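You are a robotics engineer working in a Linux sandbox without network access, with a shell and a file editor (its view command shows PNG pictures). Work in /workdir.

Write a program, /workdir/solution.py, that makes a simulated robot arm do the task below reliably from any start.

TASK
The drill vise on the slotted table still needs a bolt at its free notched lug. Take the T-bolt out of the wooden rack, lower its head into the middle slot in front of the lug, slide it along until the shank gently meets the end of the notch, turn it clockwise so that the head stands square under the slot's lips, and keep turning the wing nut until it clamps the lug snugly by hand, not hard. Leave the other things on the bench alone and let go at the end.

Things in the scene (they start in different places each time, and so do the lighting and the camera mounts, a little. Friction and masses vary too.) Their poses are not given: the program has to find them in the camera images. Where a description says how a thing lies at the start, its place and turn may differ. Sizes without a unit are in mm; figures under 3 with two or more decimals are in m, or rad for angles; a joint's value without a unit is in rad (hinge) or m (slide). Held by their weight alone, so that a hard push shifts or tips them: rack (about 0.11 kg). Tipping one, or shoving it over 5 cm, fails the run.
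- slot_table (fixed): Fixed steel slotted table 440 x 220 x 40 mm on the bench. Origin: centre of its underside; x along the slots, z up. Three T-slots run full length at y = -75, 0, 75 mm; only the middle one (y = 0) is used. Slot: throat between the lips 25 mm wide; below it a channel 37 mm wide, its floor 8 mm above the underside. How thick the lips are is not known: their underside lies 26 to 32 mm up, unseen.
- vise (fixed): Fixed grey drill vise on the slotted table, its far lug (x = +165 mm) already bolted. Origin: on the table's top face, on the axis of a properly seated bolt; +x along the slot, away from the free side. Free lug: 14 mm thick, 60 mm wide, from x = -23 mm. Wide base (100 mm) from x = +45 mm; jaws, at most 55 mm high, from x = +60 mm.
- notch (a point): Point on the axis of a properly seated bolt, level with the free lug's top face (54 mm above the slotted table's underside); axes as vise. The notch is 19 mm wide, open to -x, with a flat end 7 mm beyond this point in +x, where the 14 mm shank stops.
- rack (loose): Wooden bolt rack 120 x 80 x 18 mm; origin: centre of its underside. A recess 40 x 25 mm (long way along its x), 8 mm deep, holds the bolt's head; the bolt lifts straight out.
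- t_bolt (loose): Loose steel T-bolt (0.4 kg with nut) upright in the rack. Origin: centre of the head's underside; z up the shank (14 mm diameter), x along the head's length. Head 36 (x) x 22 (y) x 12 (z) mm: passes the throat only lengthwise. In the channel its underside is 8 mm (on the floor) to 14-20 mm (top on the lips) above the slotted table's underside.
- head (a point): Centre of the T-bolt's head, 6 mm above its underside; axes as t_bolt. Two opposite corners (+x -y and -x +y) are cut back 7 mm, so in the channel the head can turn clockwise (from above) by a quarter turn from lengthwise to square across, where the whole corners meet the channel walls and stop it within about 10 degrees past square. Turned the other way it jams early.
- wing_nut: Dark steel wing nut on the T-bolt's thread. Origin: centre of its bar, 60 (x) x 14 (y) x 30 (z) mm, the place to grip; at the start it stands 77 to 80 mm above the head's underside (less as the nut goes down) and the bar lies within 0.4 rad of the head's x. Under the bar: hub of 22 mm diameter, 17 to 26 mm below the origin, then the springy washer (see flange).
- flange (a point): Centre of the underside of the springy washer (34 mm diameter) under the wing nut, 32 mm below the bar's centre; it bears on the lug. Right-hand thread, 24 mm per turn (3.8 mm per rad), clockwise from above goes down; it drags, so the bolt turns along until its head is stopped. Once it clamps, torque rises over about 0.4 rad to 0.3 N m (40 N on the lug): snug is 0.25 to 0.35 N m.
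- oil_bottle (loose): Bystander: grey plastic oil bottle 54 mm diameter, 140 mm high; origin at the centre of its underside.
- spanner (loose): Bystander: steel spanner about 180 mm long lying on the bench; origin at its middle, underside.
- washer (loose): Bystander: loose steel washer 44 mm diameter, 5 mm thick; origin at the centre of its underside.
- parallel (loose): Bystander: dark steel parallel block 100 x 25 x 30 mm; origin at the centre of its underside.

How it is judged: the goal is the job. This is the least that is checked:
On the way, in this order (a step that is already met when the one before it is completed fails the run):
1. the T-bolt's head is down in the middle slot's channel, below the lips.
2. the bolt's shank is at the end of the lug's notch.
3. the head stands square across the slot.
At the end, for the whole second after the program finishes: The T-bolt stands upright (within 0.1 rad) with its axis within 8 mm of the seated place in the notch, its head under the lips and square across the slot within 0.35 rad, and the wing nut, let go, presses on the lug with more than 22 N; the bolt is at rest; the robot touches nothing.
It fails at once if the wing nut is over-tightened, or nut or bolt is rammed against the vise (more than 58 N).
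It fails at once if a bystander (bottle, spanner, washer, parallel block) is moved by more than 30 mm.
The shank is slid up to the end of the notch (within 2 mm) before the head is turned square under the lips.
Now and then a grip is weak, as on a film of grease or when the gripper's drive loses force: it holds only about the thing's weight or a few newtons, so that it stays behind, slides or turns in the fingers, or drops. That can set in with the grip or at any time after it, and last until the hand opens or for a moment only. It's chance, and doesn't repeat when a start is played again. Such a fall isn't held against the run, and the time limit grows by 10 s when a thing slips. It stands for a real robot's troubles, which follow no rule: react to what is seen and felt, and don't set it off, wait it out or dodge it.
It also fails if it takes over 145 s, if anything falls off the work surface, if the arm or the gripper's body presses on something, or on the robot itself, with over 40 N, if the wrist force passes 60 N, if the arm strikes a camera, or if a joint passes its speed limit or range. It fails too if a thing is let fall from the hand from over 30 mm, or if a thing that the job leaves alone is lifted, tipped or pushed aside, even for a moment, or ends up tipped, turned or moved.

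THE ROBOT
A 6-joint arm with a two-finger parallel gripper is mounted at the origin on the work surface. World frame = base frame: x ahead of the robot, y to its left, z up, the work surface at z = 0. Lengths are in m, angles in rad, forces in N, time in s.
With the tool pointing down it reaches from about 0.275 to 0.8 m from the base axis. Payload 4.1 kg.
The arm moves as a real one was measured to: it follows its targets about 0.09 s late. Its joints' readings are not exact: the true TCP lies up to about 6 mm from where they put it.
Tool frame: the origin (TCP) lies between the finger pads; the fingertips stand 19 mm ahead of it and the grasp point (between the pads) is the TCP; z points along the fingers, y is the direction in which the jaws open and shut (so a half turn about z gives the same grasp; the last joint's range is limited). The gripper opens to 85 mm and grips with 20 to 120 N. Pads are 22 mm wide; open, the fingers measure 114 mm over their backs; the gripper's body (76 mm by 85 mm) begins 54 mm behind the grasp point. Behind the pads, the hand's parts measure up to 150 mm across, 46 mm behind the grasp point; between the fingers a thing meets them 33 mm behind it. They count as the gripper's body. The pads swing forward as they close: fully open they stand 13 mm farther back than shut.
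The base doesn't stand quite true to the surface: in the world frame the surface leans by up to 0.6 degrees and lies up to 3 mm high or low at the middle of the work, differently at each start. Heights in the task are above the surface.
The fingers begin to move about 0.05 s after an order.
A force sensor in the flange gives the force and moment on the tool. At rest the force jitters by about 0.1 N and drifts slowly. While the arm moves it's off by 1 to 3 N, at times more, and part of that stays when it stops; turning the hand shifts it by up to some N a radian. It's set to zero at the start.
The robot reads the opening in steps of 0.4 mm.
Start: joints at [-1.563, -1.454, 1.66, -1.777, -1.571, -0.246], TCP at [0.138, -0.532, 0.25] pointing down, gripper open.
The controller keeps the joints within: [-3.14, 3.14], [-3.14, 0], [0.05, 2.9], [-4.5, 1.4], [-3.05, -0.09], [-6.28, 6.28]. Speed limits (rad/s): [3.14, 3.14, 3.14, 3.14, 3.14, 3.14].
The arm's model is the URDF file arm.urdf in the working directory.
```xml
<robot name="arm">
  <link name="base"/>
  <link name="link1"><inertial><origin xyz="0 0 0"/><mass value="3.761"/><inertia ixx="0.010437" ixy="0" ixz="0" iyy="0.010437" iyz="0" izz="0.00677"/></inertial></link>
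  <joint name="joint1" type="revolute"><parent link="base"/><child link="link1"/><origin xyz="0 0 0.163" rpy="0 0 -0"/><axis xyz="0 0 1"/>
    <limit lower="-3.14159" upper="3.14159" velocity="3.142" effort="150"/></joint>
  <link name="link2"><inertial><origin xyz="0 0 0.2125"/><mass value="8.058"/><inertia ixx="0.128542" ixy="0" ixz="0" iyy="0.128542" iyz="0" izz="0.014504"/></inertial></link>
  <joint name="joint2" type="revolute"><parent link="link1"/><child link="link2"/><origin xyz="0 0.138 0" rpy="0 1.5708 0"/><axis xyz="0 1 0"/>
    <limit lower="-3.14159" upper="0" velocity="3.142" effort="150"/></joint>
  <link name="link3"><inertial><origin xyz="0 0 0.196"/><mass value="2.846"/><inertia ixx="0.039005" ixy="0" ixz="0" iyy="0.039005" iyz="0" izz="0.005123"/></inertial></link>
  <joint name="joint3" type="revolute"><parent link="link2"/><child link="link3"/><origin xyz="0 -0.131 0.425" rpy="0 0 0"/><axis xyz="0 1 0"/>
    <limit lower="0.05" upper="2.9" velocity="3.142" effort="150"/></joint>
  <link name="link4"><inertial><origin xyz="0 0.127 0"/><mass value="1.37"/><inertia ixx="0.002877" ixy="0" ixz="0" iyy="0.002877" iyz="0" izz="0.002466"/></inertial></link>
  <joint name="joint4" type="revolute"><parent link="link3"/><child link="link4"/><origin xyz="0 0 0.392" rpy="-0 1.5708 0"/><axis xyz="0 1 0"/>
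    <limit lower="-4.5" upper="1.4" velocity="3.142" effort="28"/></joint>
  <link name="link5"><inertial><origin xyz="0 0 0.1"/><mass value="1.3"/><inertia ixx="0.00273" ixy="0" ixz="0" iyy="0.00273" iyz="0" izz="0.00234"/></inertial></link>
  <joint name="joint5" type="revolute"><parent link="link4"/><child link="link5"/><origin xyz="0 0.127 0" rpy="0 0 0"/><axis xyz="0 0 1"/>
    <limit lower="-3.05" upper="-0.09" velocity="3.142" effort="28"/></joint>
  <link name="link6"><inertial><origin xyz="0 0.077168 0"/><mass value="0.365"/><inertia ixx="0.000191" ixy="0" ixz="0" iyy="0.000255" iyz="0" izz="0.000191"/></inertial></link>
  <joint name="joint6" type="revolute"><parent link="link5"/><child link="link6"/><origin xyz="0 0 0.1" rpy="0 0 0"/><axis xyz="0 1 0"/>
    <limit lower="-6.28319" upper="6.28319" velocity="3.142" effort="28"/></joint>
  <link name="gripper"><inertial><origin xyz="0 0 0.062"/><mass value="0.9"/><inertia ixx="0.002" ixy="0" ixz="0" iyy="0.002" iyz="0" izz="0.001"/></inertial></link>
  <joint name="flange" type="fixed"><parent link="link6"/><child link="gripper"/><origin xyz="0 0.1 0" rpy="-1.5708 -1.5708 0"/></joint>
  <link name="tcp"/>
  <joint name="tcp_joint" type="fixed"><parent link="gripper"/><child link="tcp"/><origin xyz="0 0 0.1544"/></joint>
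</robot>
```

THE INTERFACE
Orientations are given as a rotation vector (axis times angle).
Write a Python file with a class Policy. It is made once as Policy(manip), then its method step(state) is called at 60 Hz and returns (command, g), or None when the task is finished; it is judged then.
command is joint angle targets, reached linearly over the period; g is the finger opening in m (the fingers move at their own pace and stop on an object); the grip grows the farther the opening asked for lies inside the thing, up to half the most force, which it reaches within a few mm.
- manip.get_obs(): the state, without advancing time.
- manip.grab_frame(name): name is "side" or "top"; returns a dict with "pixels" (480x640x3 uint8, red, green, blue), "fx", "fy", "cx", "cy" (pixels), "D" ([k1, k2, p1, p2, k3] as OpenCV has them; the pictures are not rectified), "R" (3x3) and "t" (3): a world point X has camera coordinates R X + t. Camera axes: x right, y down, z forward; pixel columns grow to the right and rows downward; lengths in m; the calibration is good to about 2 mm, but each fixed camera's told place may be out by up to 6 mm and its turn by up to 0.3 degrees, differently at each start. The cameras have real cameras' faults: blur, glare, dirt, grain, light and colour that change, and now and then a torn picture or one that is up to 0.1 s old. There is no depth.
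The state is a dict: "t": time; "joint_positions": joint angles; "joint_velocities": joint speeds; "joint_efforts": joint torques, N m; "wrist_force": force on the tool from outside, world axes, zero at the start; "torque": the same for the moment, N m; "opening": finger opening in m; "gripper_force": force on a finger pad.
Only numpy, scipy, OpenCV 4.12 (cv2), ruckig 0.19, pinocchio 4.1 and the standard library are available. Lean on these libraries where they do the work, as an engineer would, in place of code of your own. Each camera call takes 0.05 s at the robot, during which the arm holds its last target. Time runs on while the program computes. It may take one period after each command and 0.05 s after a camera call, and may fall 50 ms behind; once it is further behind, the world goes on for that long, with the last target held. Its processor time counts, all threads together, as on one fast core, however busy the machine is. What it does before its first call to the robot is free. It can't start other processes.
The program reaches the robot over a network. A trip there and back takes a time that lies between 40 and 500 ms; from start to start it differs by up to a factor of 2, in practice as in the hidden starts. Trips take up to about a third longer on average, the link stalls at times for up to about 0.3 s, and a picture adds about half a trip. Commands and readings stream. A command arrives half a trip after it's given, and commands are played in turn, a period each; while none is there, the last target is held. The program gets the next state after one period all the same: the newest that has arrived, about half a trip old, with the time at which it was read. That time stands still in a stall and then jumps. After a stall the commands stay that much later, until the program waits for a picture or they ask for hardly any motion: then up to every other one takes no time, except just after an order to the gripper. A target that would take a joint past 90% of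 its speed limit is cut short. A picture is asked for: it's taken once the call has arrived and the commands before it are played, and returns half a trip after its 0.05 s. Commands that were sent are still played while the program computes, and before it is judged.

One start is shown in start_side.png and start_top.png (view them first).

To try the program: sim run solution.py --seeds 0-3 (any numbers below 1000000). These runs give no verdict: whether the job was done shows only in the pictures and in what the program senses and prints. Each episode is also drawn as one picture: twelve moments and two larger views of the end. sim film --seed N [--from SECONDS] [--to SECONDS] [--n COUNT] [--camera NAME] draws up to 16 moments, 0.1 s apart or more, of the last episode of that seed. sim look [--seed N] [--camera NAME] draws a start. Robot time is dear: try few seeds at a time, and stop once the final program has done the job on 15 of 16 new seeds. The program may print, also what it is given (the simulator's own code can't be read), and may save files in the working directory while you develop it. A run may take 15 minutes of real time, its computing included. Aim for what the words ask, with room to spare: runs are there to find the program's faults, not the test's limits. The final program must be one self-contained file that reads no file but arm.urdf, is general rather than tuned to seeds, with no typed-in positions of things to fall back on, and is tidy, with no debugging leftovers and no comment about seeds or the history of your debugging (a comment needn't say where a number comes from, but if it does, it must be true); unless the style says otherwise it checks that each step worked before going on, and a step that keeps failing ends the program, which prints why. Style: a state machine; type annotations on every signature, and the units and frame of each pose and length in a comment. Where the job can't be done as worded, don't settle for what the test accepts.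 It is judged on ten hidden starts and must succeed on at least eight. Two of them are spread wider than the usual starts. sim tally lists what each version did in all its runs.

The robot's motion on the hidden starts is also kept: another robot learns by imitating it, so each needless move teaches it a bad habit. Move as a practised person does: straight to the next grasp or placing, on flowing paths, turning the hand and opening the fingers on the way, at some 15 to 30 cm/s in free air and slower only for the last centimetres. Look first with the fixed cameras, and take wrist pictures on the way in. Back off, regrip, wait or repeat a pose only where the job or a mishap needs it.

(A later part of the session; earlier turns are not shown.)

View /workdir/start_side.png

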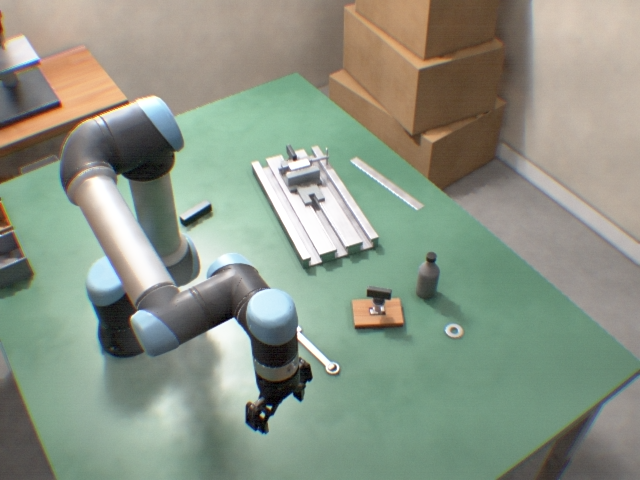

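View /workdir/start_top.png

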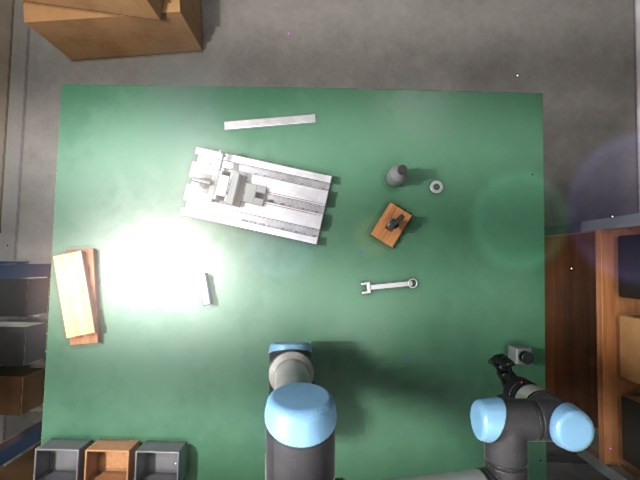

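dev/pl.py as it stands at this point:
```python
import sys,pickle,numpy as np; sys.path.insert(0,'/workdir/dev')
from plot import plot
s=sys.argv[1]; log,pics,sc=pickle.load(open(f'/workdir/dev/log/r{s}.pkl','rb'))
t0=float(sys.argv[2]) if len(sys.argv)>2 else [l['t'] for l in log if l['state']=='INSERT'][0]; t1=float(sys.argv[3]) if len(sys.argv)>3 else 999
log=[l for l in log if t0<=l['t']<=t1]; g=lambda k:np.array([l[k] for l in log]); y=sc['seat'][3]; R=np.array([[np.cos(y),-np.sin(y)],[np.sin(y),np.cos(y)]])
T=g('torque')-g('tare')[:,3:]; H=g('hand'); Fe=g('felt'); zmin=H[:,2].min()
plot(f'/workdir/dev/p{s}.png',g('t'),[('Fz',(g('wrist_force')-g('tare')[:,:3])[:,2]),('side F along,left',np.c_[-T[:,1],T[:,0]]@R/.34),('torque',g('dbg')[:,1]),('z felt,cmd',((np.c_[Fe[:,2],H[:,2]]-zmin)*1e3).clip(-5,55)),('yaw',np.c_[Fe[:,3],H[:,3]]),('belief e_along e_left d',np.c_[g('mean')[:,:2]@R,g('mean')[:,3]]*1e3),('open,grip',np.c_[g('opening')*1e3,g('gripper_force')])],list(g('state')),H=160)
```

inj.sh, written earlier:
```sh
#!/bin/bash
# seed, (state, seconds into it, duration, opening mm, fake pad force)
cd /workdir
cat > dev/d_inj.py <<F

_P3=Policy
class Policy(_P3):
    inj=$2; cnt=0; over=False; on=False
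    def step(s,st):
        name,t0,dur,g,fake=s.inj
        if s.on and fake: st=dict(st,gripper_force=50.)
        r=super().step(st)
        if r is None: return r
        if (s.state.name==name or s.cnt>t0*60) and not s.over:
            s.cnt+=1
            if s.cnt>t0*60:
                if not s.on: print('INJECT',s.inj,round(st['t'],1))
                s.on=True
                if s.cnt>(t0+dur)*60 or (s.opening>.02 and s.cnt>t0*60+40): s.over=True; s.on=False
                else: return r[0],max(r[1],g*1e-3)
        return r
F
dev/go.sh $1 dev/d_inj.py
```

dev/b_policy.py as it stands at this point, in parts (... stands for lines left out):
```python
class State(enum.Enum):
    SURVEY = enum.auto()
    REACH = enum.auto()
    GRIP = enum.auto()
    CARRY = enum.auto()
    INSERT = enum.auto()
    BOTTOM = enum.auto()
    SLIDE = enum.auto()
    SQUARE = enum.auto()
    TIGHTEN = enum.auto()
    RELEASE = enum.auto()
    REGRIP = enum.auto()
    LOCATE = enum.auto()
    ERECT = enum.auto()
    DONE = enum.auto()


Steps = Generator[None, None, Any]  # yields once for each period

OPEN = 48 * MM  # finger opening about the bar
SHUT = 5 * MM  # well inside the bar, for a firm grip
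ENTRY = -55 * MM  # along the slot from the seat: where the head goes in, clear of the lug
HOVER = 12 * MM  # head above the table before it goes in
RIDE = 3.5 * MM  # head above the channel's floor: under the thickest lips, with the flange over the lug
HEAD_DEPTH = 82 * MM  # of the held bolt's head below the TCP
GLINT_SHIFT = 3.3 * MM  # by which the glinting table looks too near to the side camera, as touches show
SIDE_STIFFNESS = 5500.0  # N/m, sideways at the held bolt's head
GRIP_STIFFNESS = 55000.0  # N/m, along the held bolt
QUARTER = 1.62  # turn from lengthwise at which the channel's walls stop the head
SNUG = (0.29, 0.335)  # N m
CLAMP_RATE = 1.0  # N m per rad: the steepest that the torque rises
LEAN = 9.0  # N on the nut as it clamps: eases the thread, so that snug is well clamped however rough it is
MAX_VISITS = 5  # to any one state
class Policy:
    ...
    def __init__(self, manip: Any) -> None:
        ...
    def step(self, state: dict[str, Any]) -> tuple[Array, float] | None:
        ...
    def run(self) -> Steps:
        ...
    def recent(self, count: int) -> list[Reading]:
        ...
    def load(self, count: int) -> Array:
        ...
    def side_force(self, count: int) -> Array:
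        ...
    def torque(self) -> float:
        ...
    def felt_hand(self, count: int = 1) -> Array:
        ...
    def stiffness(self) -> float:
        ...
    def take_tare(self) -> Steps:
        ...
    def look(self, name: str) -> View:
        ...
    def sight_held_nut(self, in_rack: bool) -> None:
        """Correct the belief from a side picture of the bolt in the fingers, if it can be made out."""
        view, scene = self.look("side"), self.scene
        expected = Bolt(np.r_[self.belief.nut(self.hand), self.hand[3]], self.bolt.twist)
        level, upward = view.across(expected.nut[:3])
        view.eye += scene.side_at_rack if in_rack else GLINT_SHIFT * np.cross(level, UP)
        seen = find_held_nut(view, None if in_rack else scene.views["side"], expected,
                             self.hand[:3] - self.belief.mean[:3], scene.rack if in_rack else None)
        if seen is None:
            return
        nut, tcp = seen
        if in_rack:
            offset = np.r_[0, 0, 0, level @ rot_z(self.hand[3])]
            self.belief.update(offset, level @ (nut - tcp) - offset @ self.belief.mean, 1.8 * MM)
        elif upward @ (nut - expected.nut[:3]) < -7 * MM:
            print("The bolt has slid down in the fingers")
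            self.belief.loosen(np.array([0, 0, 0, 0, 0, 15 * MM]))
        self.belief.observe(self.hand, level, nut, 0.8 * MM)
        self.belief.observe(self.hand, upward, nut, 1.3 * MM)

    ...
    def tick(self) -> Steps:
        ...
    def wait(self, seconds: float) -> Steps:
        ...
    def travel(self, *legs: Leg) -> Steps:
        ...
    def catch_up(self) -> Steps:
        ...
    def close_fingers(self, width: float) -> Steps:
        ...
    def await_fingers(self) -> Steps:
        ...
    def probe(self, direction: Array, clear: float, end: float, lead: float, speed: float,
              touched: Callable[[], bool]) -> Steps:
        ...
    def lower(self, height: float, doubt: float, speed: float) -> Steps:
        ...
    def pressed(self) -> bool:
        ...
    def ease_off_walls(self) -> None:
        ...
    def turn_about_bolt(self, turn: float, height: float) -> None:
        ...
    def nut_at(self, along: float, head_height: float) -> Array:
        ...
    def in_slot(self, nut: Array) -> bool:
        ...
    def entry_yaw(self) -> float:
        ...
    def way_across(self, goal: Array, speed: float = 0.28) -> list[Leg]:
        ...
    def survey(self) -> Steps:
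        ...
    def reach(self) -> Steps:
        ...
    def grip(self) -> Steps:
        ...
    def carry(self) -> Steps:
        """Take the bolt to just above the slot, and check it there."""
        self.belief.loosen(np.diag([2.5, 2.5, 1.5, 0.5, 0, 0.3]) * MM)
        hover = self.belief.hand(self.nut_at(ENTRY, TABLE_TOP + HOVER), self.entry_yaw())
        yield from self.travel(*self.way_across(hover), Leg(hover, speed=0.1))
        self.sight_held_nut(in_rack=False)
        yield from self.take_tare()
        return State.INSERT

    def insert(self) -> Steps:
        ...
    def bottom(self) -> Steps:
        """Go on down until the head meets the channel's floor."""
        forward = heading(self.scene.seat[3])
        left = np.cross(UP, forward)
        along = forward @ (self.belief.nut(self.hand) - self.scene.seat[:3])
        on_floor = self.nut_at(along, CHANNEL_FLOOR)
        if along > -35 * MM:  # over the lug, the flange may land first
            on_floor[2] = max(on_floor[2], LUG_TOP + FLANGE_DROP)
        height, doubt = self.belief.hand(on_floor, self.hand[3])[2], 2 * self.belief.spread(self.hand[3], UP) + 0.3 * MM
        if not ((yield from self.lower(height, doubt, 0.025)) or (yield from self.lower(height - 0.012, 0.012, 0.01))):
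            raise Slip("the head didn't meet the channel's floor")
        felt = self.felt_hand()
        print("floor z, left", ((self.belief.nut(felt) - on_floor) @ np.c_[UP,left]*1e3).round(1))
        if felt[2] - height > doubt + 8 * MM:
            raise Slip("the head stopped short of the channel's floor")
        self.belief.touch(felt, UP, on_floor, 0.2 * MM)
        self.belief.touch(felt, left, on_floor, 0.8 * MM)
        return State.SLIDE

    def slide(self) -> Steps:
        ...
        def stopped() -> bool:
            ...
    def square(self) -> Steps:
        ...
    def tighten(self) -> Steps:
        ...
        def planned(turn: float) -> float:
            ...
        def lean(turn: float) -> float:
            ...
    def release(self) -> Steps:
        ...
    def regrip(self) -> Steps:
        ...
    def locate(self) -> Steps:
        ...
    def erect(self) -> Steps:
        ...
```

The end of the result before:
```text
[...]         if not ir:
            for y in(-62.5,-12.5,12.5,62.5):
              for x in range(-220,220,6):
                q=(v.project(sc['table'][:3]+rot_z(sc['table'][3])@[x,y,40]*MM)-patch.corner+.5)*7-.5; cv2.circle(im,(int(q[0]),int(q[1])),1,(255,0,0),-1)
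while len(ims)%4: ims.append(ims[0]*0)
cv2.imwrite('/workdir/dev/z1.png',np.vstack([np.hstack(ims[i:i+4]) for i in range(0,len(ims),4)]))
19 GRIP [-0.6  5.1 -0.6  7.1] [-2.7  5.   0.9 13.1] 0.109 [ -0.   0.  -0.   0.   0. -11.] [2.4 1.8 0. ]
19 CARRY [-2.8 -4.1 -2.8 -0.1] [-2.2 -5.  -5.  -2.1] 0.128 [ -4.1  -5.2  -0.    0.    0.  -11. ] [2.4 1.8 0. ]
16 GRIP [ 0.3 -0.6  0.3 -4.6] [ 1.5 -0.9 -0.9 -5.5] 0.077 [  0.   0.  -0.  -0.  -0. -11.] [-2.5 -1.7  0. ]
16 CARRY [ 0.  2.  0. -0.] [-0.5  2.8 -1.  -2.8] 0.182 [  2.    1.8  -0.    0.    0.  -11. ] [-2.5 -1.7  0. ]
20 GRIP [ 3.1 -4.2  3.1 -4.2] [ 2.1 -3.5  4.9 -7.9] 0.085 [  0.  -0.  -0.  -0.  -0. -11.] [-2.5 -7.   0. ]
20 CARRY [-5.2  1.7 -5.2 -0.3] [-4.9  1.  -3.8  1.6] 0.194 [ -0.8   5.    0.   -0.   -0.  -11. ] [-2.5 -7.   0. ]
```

```bash
cd /workdir && dev/inj.sh 21 "('BOTTOM',0.1,.3,20,0)"; dev/inj.sh 22 "('SLIDE',0.9,30,13.4,0)"; dev/inj.sh 23 "('TIGHTEN',1.2,30,14.5,0)"; dev/inj.sh 24 "('SQUARE',1.2,30,13.3,1)"
```

```text
seed 21: ran (49.69 s, 4.61 s of it while the program computed)
  peaks : {'wrist_N': 55.01, 'joint_speed': 0.35}
    lip [  0.     0.    16.33 -13.74  -1.75]
    INJECT ('BOTTOM', 0.1, 0.3, 20, 0) 15.4
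    floor z, left [27.6  1.5]
    BOTTOM: the head stopped short of the channel's floor
    found [559.3  51.2  87.1] [ 0.19 -0.17  0.97] [0.01 0.99 0.17]
    floor z, left [ 0.1 -1.4]
    end [4.5 6.  2.3 0.4]
    lips 30.0 1.4
    snug [ 4.999  0.595  0.327  9.947 -0.429  0.685] [ -0.2  -2.5  -1.4  -5.6   0.3 -11.1]
    REACH@0.0 GRIP@4.5 CARRY@6.2 INSERT@9.2 BOTTOM@15.3 LOCATE@16.0 REACH@18.1 GRIP@25.4 BOTTOM@27.7 SLIDE@29.3 SQUARE@36.3 TIGHTEN@40.2 RELEASE@46.3 DONE@48.0
1 run
film_49_21
seed 22: ran (32.37 s, 0.88 s of it while the program computed)
  peaks : {'wrist_N': 19.96, 'joint_speed': 0.35}
    floor z, left [-1.3 -0.1]
    INJECT ('SLIDE', 0.9, 30, 13.4, 0) 17.9
    end [0.5 3.6 0.  2.7]
    lips 26.6 1.4
    snug [3.854 0.513 0.325 9.273 0.059 0.742] [  4.1   0.8  -1.5   3.8   0.2 -11. ]
    REACH@0.0 GRIP@3.9 CARRY@5.7 INSERT@9.7 BOTTOM@13.4 SLIDE@17.0 SQUARE@21.5 TIGHTEN@24.3 RELEASE@29.0 DONE@30.6
1 run
film_50_22
seed 23: ran (34.08 s, 0.82 s of it while the program computed)
  peaks : {'wrist_N': 18.23, 'joint_speed': 0.35}
    floor z, left [-0.8 -0.1]
    end [1.4 4.1 0.1 5.6]
    lips 29.6 1.4
    INJECT ('TIGHTEN', 1.2, 30, 14.5, 0) 23.5
    TIGHTEN: the fingers have lost their force
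    snug [ 4.557  0.511  0.325  9.382 -1.008  0.707] [  5.1   2.7  -0.7   6.5  -0.2 -11. ]
    REACH@0.0 GRIP@3.6 CARRY@5.0 INSERT@8.5 BOTTOM@11.6 SLIDE@14.6 SQUARE@18.9 TIGHTEN@22.3 REGRIP@23.9 TIGHTEN@26.2 RELEASE@31.0 DONE@32.5
1 run
film_51_23
seed 24: ran (27.47 s, 0.75 s of it while the program computed)
  peaks : {'wrist_N': 16.61, 'joint_speed': 0.35}
    floor z, left [4.4 0.2]
    end [-3.5  3.8  0.   2.4]
    INJECT ('SQUARE', 1.2, 30, 13.3, 1) 17.0
    lips 28.2 1.4
    snug [ 4.438  0.323  0.311  9.858 -0.358  1.022] [  6.1  -6.1   5.8   2.9  -0.3 -11.1]
    REACH@0.0 GRIP@4.0 CARRY@5.5 INSERT@9.0 BOTTOM@11.6 SLIDE@13.0 SQUARE@15.7 TIGHTEN@18.4 RELEASE@24.2 DONE@25.9
1 run
film_52_24
```

```bash
cd /workdir && python - <<'E'
import pickle,numpy as np
for s,t in((22,20),(23,24.3),(23,24.1)):
    log,_,_=pickle.load(open(f'dev/log/r{s}.pkl','rb'))
    l=min(log,key=lambda l:abs(l['t']-t)); print(s,l['opening'],l['gripper_force'])
log,_,_=pickle.load(open(f'dev/log/r23.pkl','rb'))
print([(round(l['opening']*1e3,1),round(l['gripper_force'])) for l in log if 23.6<l['t']<24.8][::3])
E
python dev/pl.py 21 12 19
```

View /workdir/dev/p21.png

```text
22 0.013616 28.18398892879486
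23 0.029072 0.0
23 0.014352 3.54295302182436
[(13.2, 60), (13.2, 60), (13.2, 60), (13.2, 60), (14.4, 4), (14.4, 3), (14.4, 3), (14.4, 4), (14.4, 4), (14.4, 4), (14.4, 3), (14.4, 3), (15.8, 0), (26.5, 0), (31.6, 0), (32.0, 0), (32.0, 0), (32.0, 0), (32.0, 0), (32.0, 0), (32.0, 0), (32.0, 0), (32.0, 0), (32.0, 0)]
```

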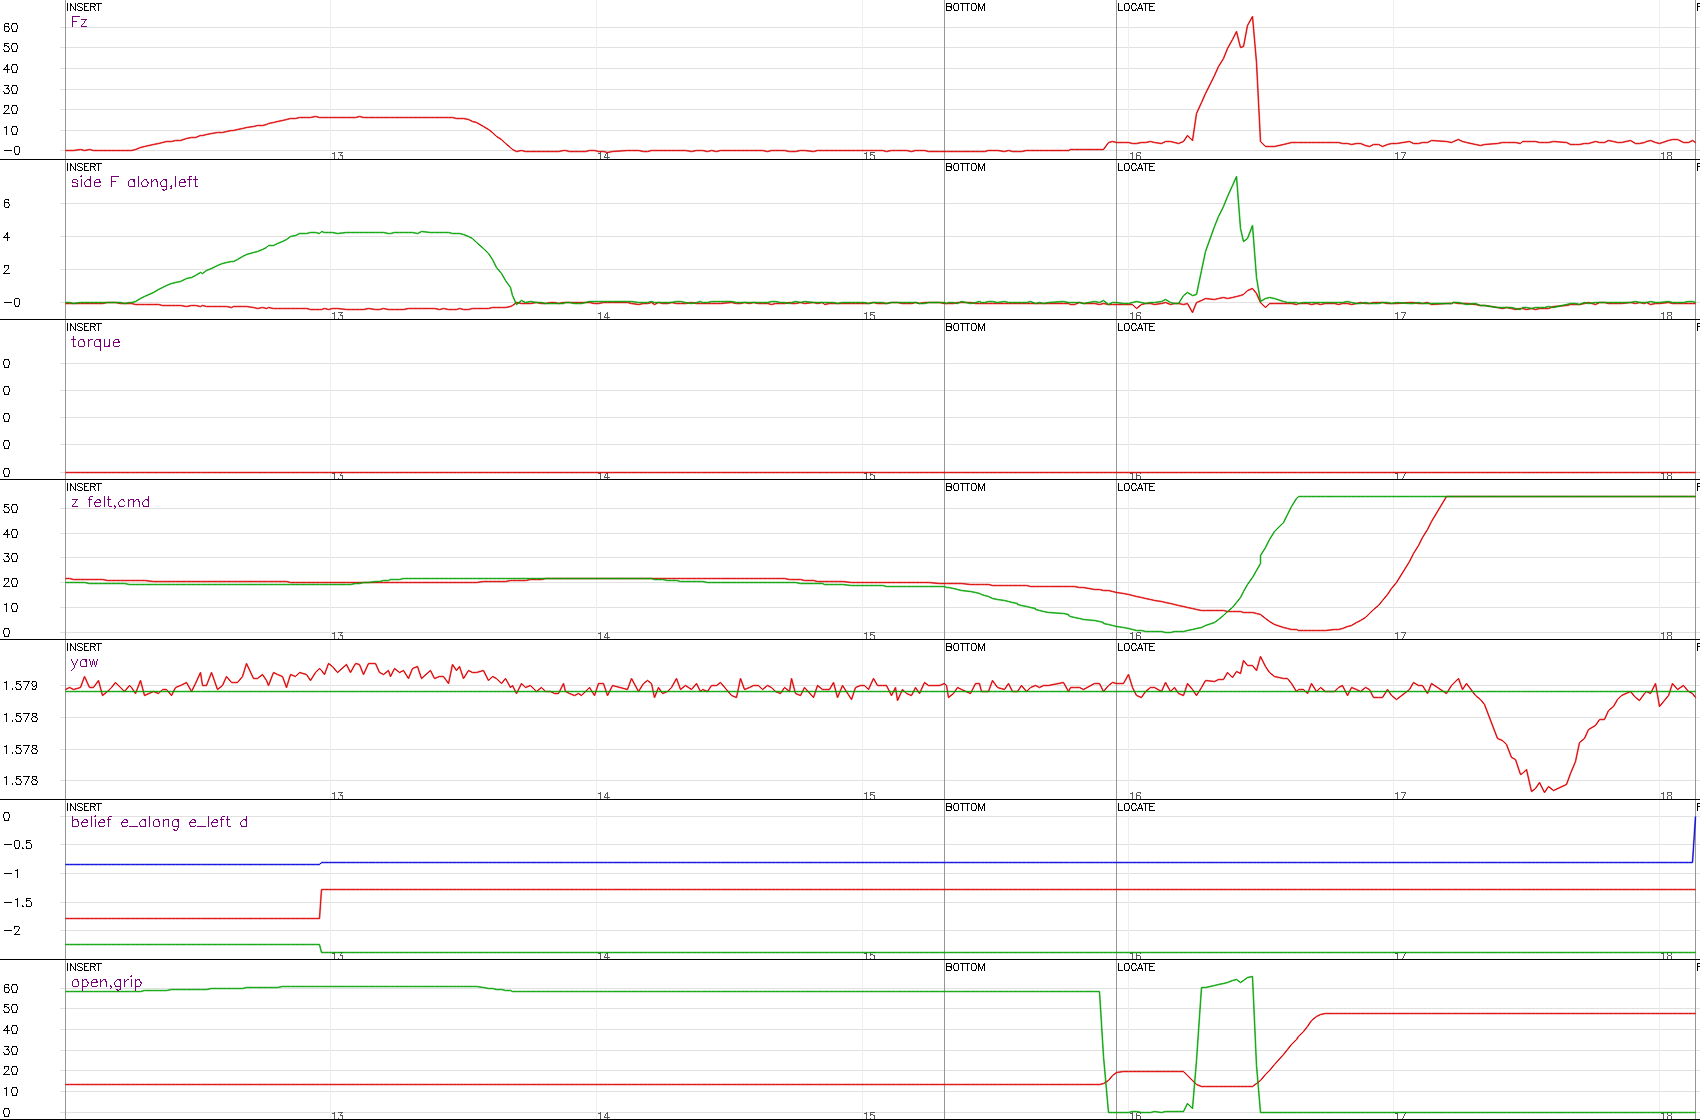

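```bash
cd /workdir && python - <<'E'
s=open('dev/b_policy.py').read()
s=s.replace('''SHUT = 5 * MM  # well inside the bar, for a firm grip
''','''FIRM = 5 * MM  # well inside the bar, for the full grip
LIGHT = 12.7 * MM  # just inside it: pushed hard from below, the bolt slides before the wrist is overloaded
''')
s=s.replace('''        self.sight_held_nut(in_rack=False)
        yield from self.take_tare()
''','''        self.sight_held_nut(in_rack=False)
        self.opening = LIGHT
        yield from self.take_tare()
''')
s=s.replace('''        self.belief.touch(felt, left, on_floor, 0.8 * MM)
''','''        self.belief.touch(felt, left, on_floor, 0.8 * MM)
        self.opening = FIRM
''')
s=s.replace("The bolt has slid down in the fingers","CARRY: the bolt may have slid down in the fingers")
open('dev/b_policy.py','w').write(s)
E
dev/inj.sh 25 "('CARRY',0,90,14.35,1)"; dev/inj.sh 26 "('INSERT',0.1,90,14.35,1)"; dev/inj.sh 27 "('SQUARE',0.6,90,14.35,1)";  dev/inj.sh 21 "('BOTTOM',0.1,.3,20,0)"
```

```text
seed 25: ran (84.08 s, 7.38 s of it while the program computed)
  peaks : {'wrist_N': 21.46, 'joint_speed': 0.35}
    INJECT ('CARRY', 0, 90, 14.35, 1) 5.7
    BOTTOM: the head didn't meet the channel's floor
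    found [ 428.6 -339.1   35.9] [ 0.62  0.7  -0.36] [-0.7   0.7   0.16]
    ERECT: the fingers didn't close on the bar's ends
    found [ 409.3 -360.9   87.6] [0.01 0.01 1.  ] [-0.84 -0.54  0.01]
    floor z, left [-3.2 -0.1]
    end [2.5 4.  0.  1.2]
    lips 30.1 1.4
    snug [ 4.552  0.405  0.323 10.289  0.     0.62 ] [  4.9  -0.7  -2.5   1.1  -0.3 -11.3]
    REACH@0.0 GRIP@4.0 CARRY@5.7 INSERT@9.2 BOTTOM@12.3 LOCATE@22.4 ERECT@24.6 LOCATE@43.3 REACH@46.3 GRIP@53.3 CARRY@54.6 INSERT@58.2 BOTTOM@62.1 SLIDE@66.3 SQUARE@71.8 TIGHTEN@75.5 RELEASE@80.7 DONE@82.3
1 run
film_53_25
seed 26: ran (52.06 s, 0.94 s of it while the program computed)
  peaks : {'wrist_N': 27.54, 'joint_speed': 0.17}
    INJECT ('INSERT', 0.1, 90, 14.35, 1) 10.2
    lip [ 0.    0.   30.53 18.54  6.75]
    lip [-2.   -0.03 11.38 16.69  0.58]
    lip [ -4.     0.     3.89 -33.8    0.92]
    lip [ -2.     0.06   3.82 -12.85   1.63]
    lip [-1.5  -0.12  3.49 11.    1.62]
    lip [ -1.     0.18   3.6  -28.52   1.61]
    lip [-3.   -0.18  3.85  6.46  1.64]
    lip [ -0.5    0.21   3.46 -31.6    1.63]
    lip [ 2.    0.    3.51 30.87  1.6 ]
    lip [ -2.5   -0.09   3.8  -43.22   1.61]
    lip [  0.     0.06   3.79 -23.09   1.63]
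    lip [ -1.    -0.24   3.76 -20.11   1.59]
    lip [  0.5   -0.09   3.93 -20.77   1.63]
    lip [1.   0.15 3.55 4.95 1.65]
    lip [0.5  0.24 3.67 7.35 1.6 ]
    lip [ 2.   -0.03  3.76 -5.5   1.62]
    lip [ 1.   -0.24  3.75 17.04  1.61]
    lip [  0.    -0.24   3.51 -12.75   1.59]
    lip [ 0.000e+00  3.000e-02  3.740e+00 -3.107e+01  1.610e+00]
    lip [  1.5   -0.12   3.47 -17.71   1.6 ]
    Giving up in INSERT: the head won't pass the slot's throat
    REACH@0.0 GRIP@4.4 CARRY@6.0 INSERT@10.1
1 run
film_54_26
seed 27: ran (50.18 s, 3.94 s of it while the program computed)
  peaks : {'wrist_N': 19.97, 'joint_speed': 0.39}
    lip [  0.     0.    19.98 -10.45   3.26]
    lip [ 2.   -0.03 12.57 -5.75 -0.71]
    floor z, left [0.4 3.7]
    end [-1.3  4.4  0.  -0.9]
    INJECT ('SQUARE', 0.6, 90, 14.35, 1) 20.9
    SQUARE: the lips didn't hold the head down
    found [666.6 -30.7  90.8] [ 0.05 -0.01  1.  ] [-0.99  0.09  0.05]
    floor z, left [5.3 4.4]
    end [1.3 5.7 0.1 1. ]
    lips 31.9 1.4
    snug [ 4.777  0.297  0.297  9.867 -0.125  1.139] [ -1.9  -0.    9.    3.9   0.4 -11.5]
    REACH@0.0 GRIP@4.2 CARRY@5.9 INSERT@8.9 BOTTOM@14.3 SLIDE@16.4 SQUARE@20.3 LOCATE@24.5 REACH@26.5 GRIP@32.7 BOTTOM@35.2 SLIDE@35.8 SQUARE@38.4 TIGHTEN@41.3 RELEASE@46.9 DONE@48.5
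1 run
film_55_27
seed 21: ran (100.73 s, 18.77 s of it while the program computed)
  peaks : {'wrist_N': 41.02, 'joint_speed': 0.32}
    lip [  0.     0.    14.77 -13.5   -1.8 ]
    INJECT ('BOTTOM', 0.1, 0.3, 20, 0) 15.5
    floor z, left [27.9  1.5]
    BOTTOM: the head stopped short of the channel's floor
    found [532.5  34.5  39.8] [-0.7  -0.68 -0.24] [ 0.72 -0.66 -0.23]
    ERECT: the fingers didn't close on the bar's ends
    found [534.2  31.9  48.3] [-0.6  -0.78 -0.2 ] [ 0.79 -0.53 -0.29]
    ERECT: the fingers didn't close on the bar's ends
    found [536.3  33.8  45.7] [-0.59 -0.79 -0.17] [ 0.81 -0.57 -0.13]
    ERECT: the fingers didn't close on the bar's ends
    found [533.8  32.3  42.8] [-0.61 -0.78 -0.17] [ 0.78 -0.54 -0.31]
    ERECT: the fingers didn't close on the bar's ends
    found [536.8  34.5  37.8] [-0.6  -0.78 -0.19] [ 0.78 -0.53 -0.33]
    ERECT: the fingers didn't close on the bar's ends
    Giving up in LOCATE: this step keeps failing
    REACH@0.0 GRIP@4.6 CARRY@6.2 INSERT@9.3 BOTTOM@15.4 LOCATE@16.1 ERECT@18.2 LOCATE@31.1 ERECT@33.6 LOCATE@49.0 ERECT@51.5 LOCATE@69.0 ERECT@71.5 LOCATE@85.0 ERECT@87.4 LOCATE@99.0
1 run
film_56_21
```

```bash
cd /workdir && for s in 25 26 27 21; do cp dev/log/r$s.pkl dev/log/d$s.pkl; done; python dev/loose.py d25 d27 d21; python dev/held.py 25 26; python dev/pl.py 25 5 14; cp dev/z1.png dev/z3.png;  python dev/loose.py d25 d27 d21 >/dev/null; python dev/pl.py 26 8 20
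```

View /workdir/dev/z1.png

View /workdir/dev/z3.png

View /workdir/dev/p25.png

View /workdir/dev/p26.png

```text
d25 [ 423.08 -336.03   40.23] [ 0.52  0.79 -0.32] [-0.85  0.52 -0.09] [ 1.03 -3.36] 6.3
d25 [ 409.14 -361.24   87.93] [-0.  0.  1.] [-0.84 -0.54 -0.  ] [1.34] 4.7
d27 [666.58 -30.68  90.52] [ 0.05 -0.01  1.  ] [ 1.   -0.08 -0.05] [1.39 1.03] 6.8
d21 [534.43  34.02  39.07] [-0.67 -0.71 -0.22] [ 0.74 -0.6  -0.31] [1.16 1.04] 7.4
d21 [534.    32.73  44.25] [-0.63 -0.75 -0.21] [ 0.78 -0.59 -0.22] [1.12 0.95] 7.1
d21 [533.67  34.9   36.81] [-0.65 -0.72 -0.25] [ 0.76 -0.64 -0.14] [1.03 1.  ] 6.7
25 GRIP [-2.4  4.2 -2.4  2.2] [-2.6  3.8 -2.3  0.6] 0.141 [  0.   0.  -0.  -0.  -0. -11.] [ 3.4 -1.1  0. ]
25 CARRY [-2.6  3.9 -2.6 -0.1] [-0.2  2.6 -2.9 -0. ] 0.178 [  1.1  -3.2  -0.    0.2   0.1 -10.9] [ 3.4 -1.1  0. ]
26 GRIP [-4.5  1.3 -4.5 -0.7] [-1.5  1.9 -7.  -1.9] 0.119 [  0.  -0.  -0.  -0.  -0. -11.] [-2.4  2.1  0. ]
26 CARRY [ 0.  0.  0. -0.] [-4.8 -0.5 -0.2  1.2] 0.229 [  4.6  -3.3  -0.    5.3  -0.  -11. ] [-2.4  2.1  0. ]
```

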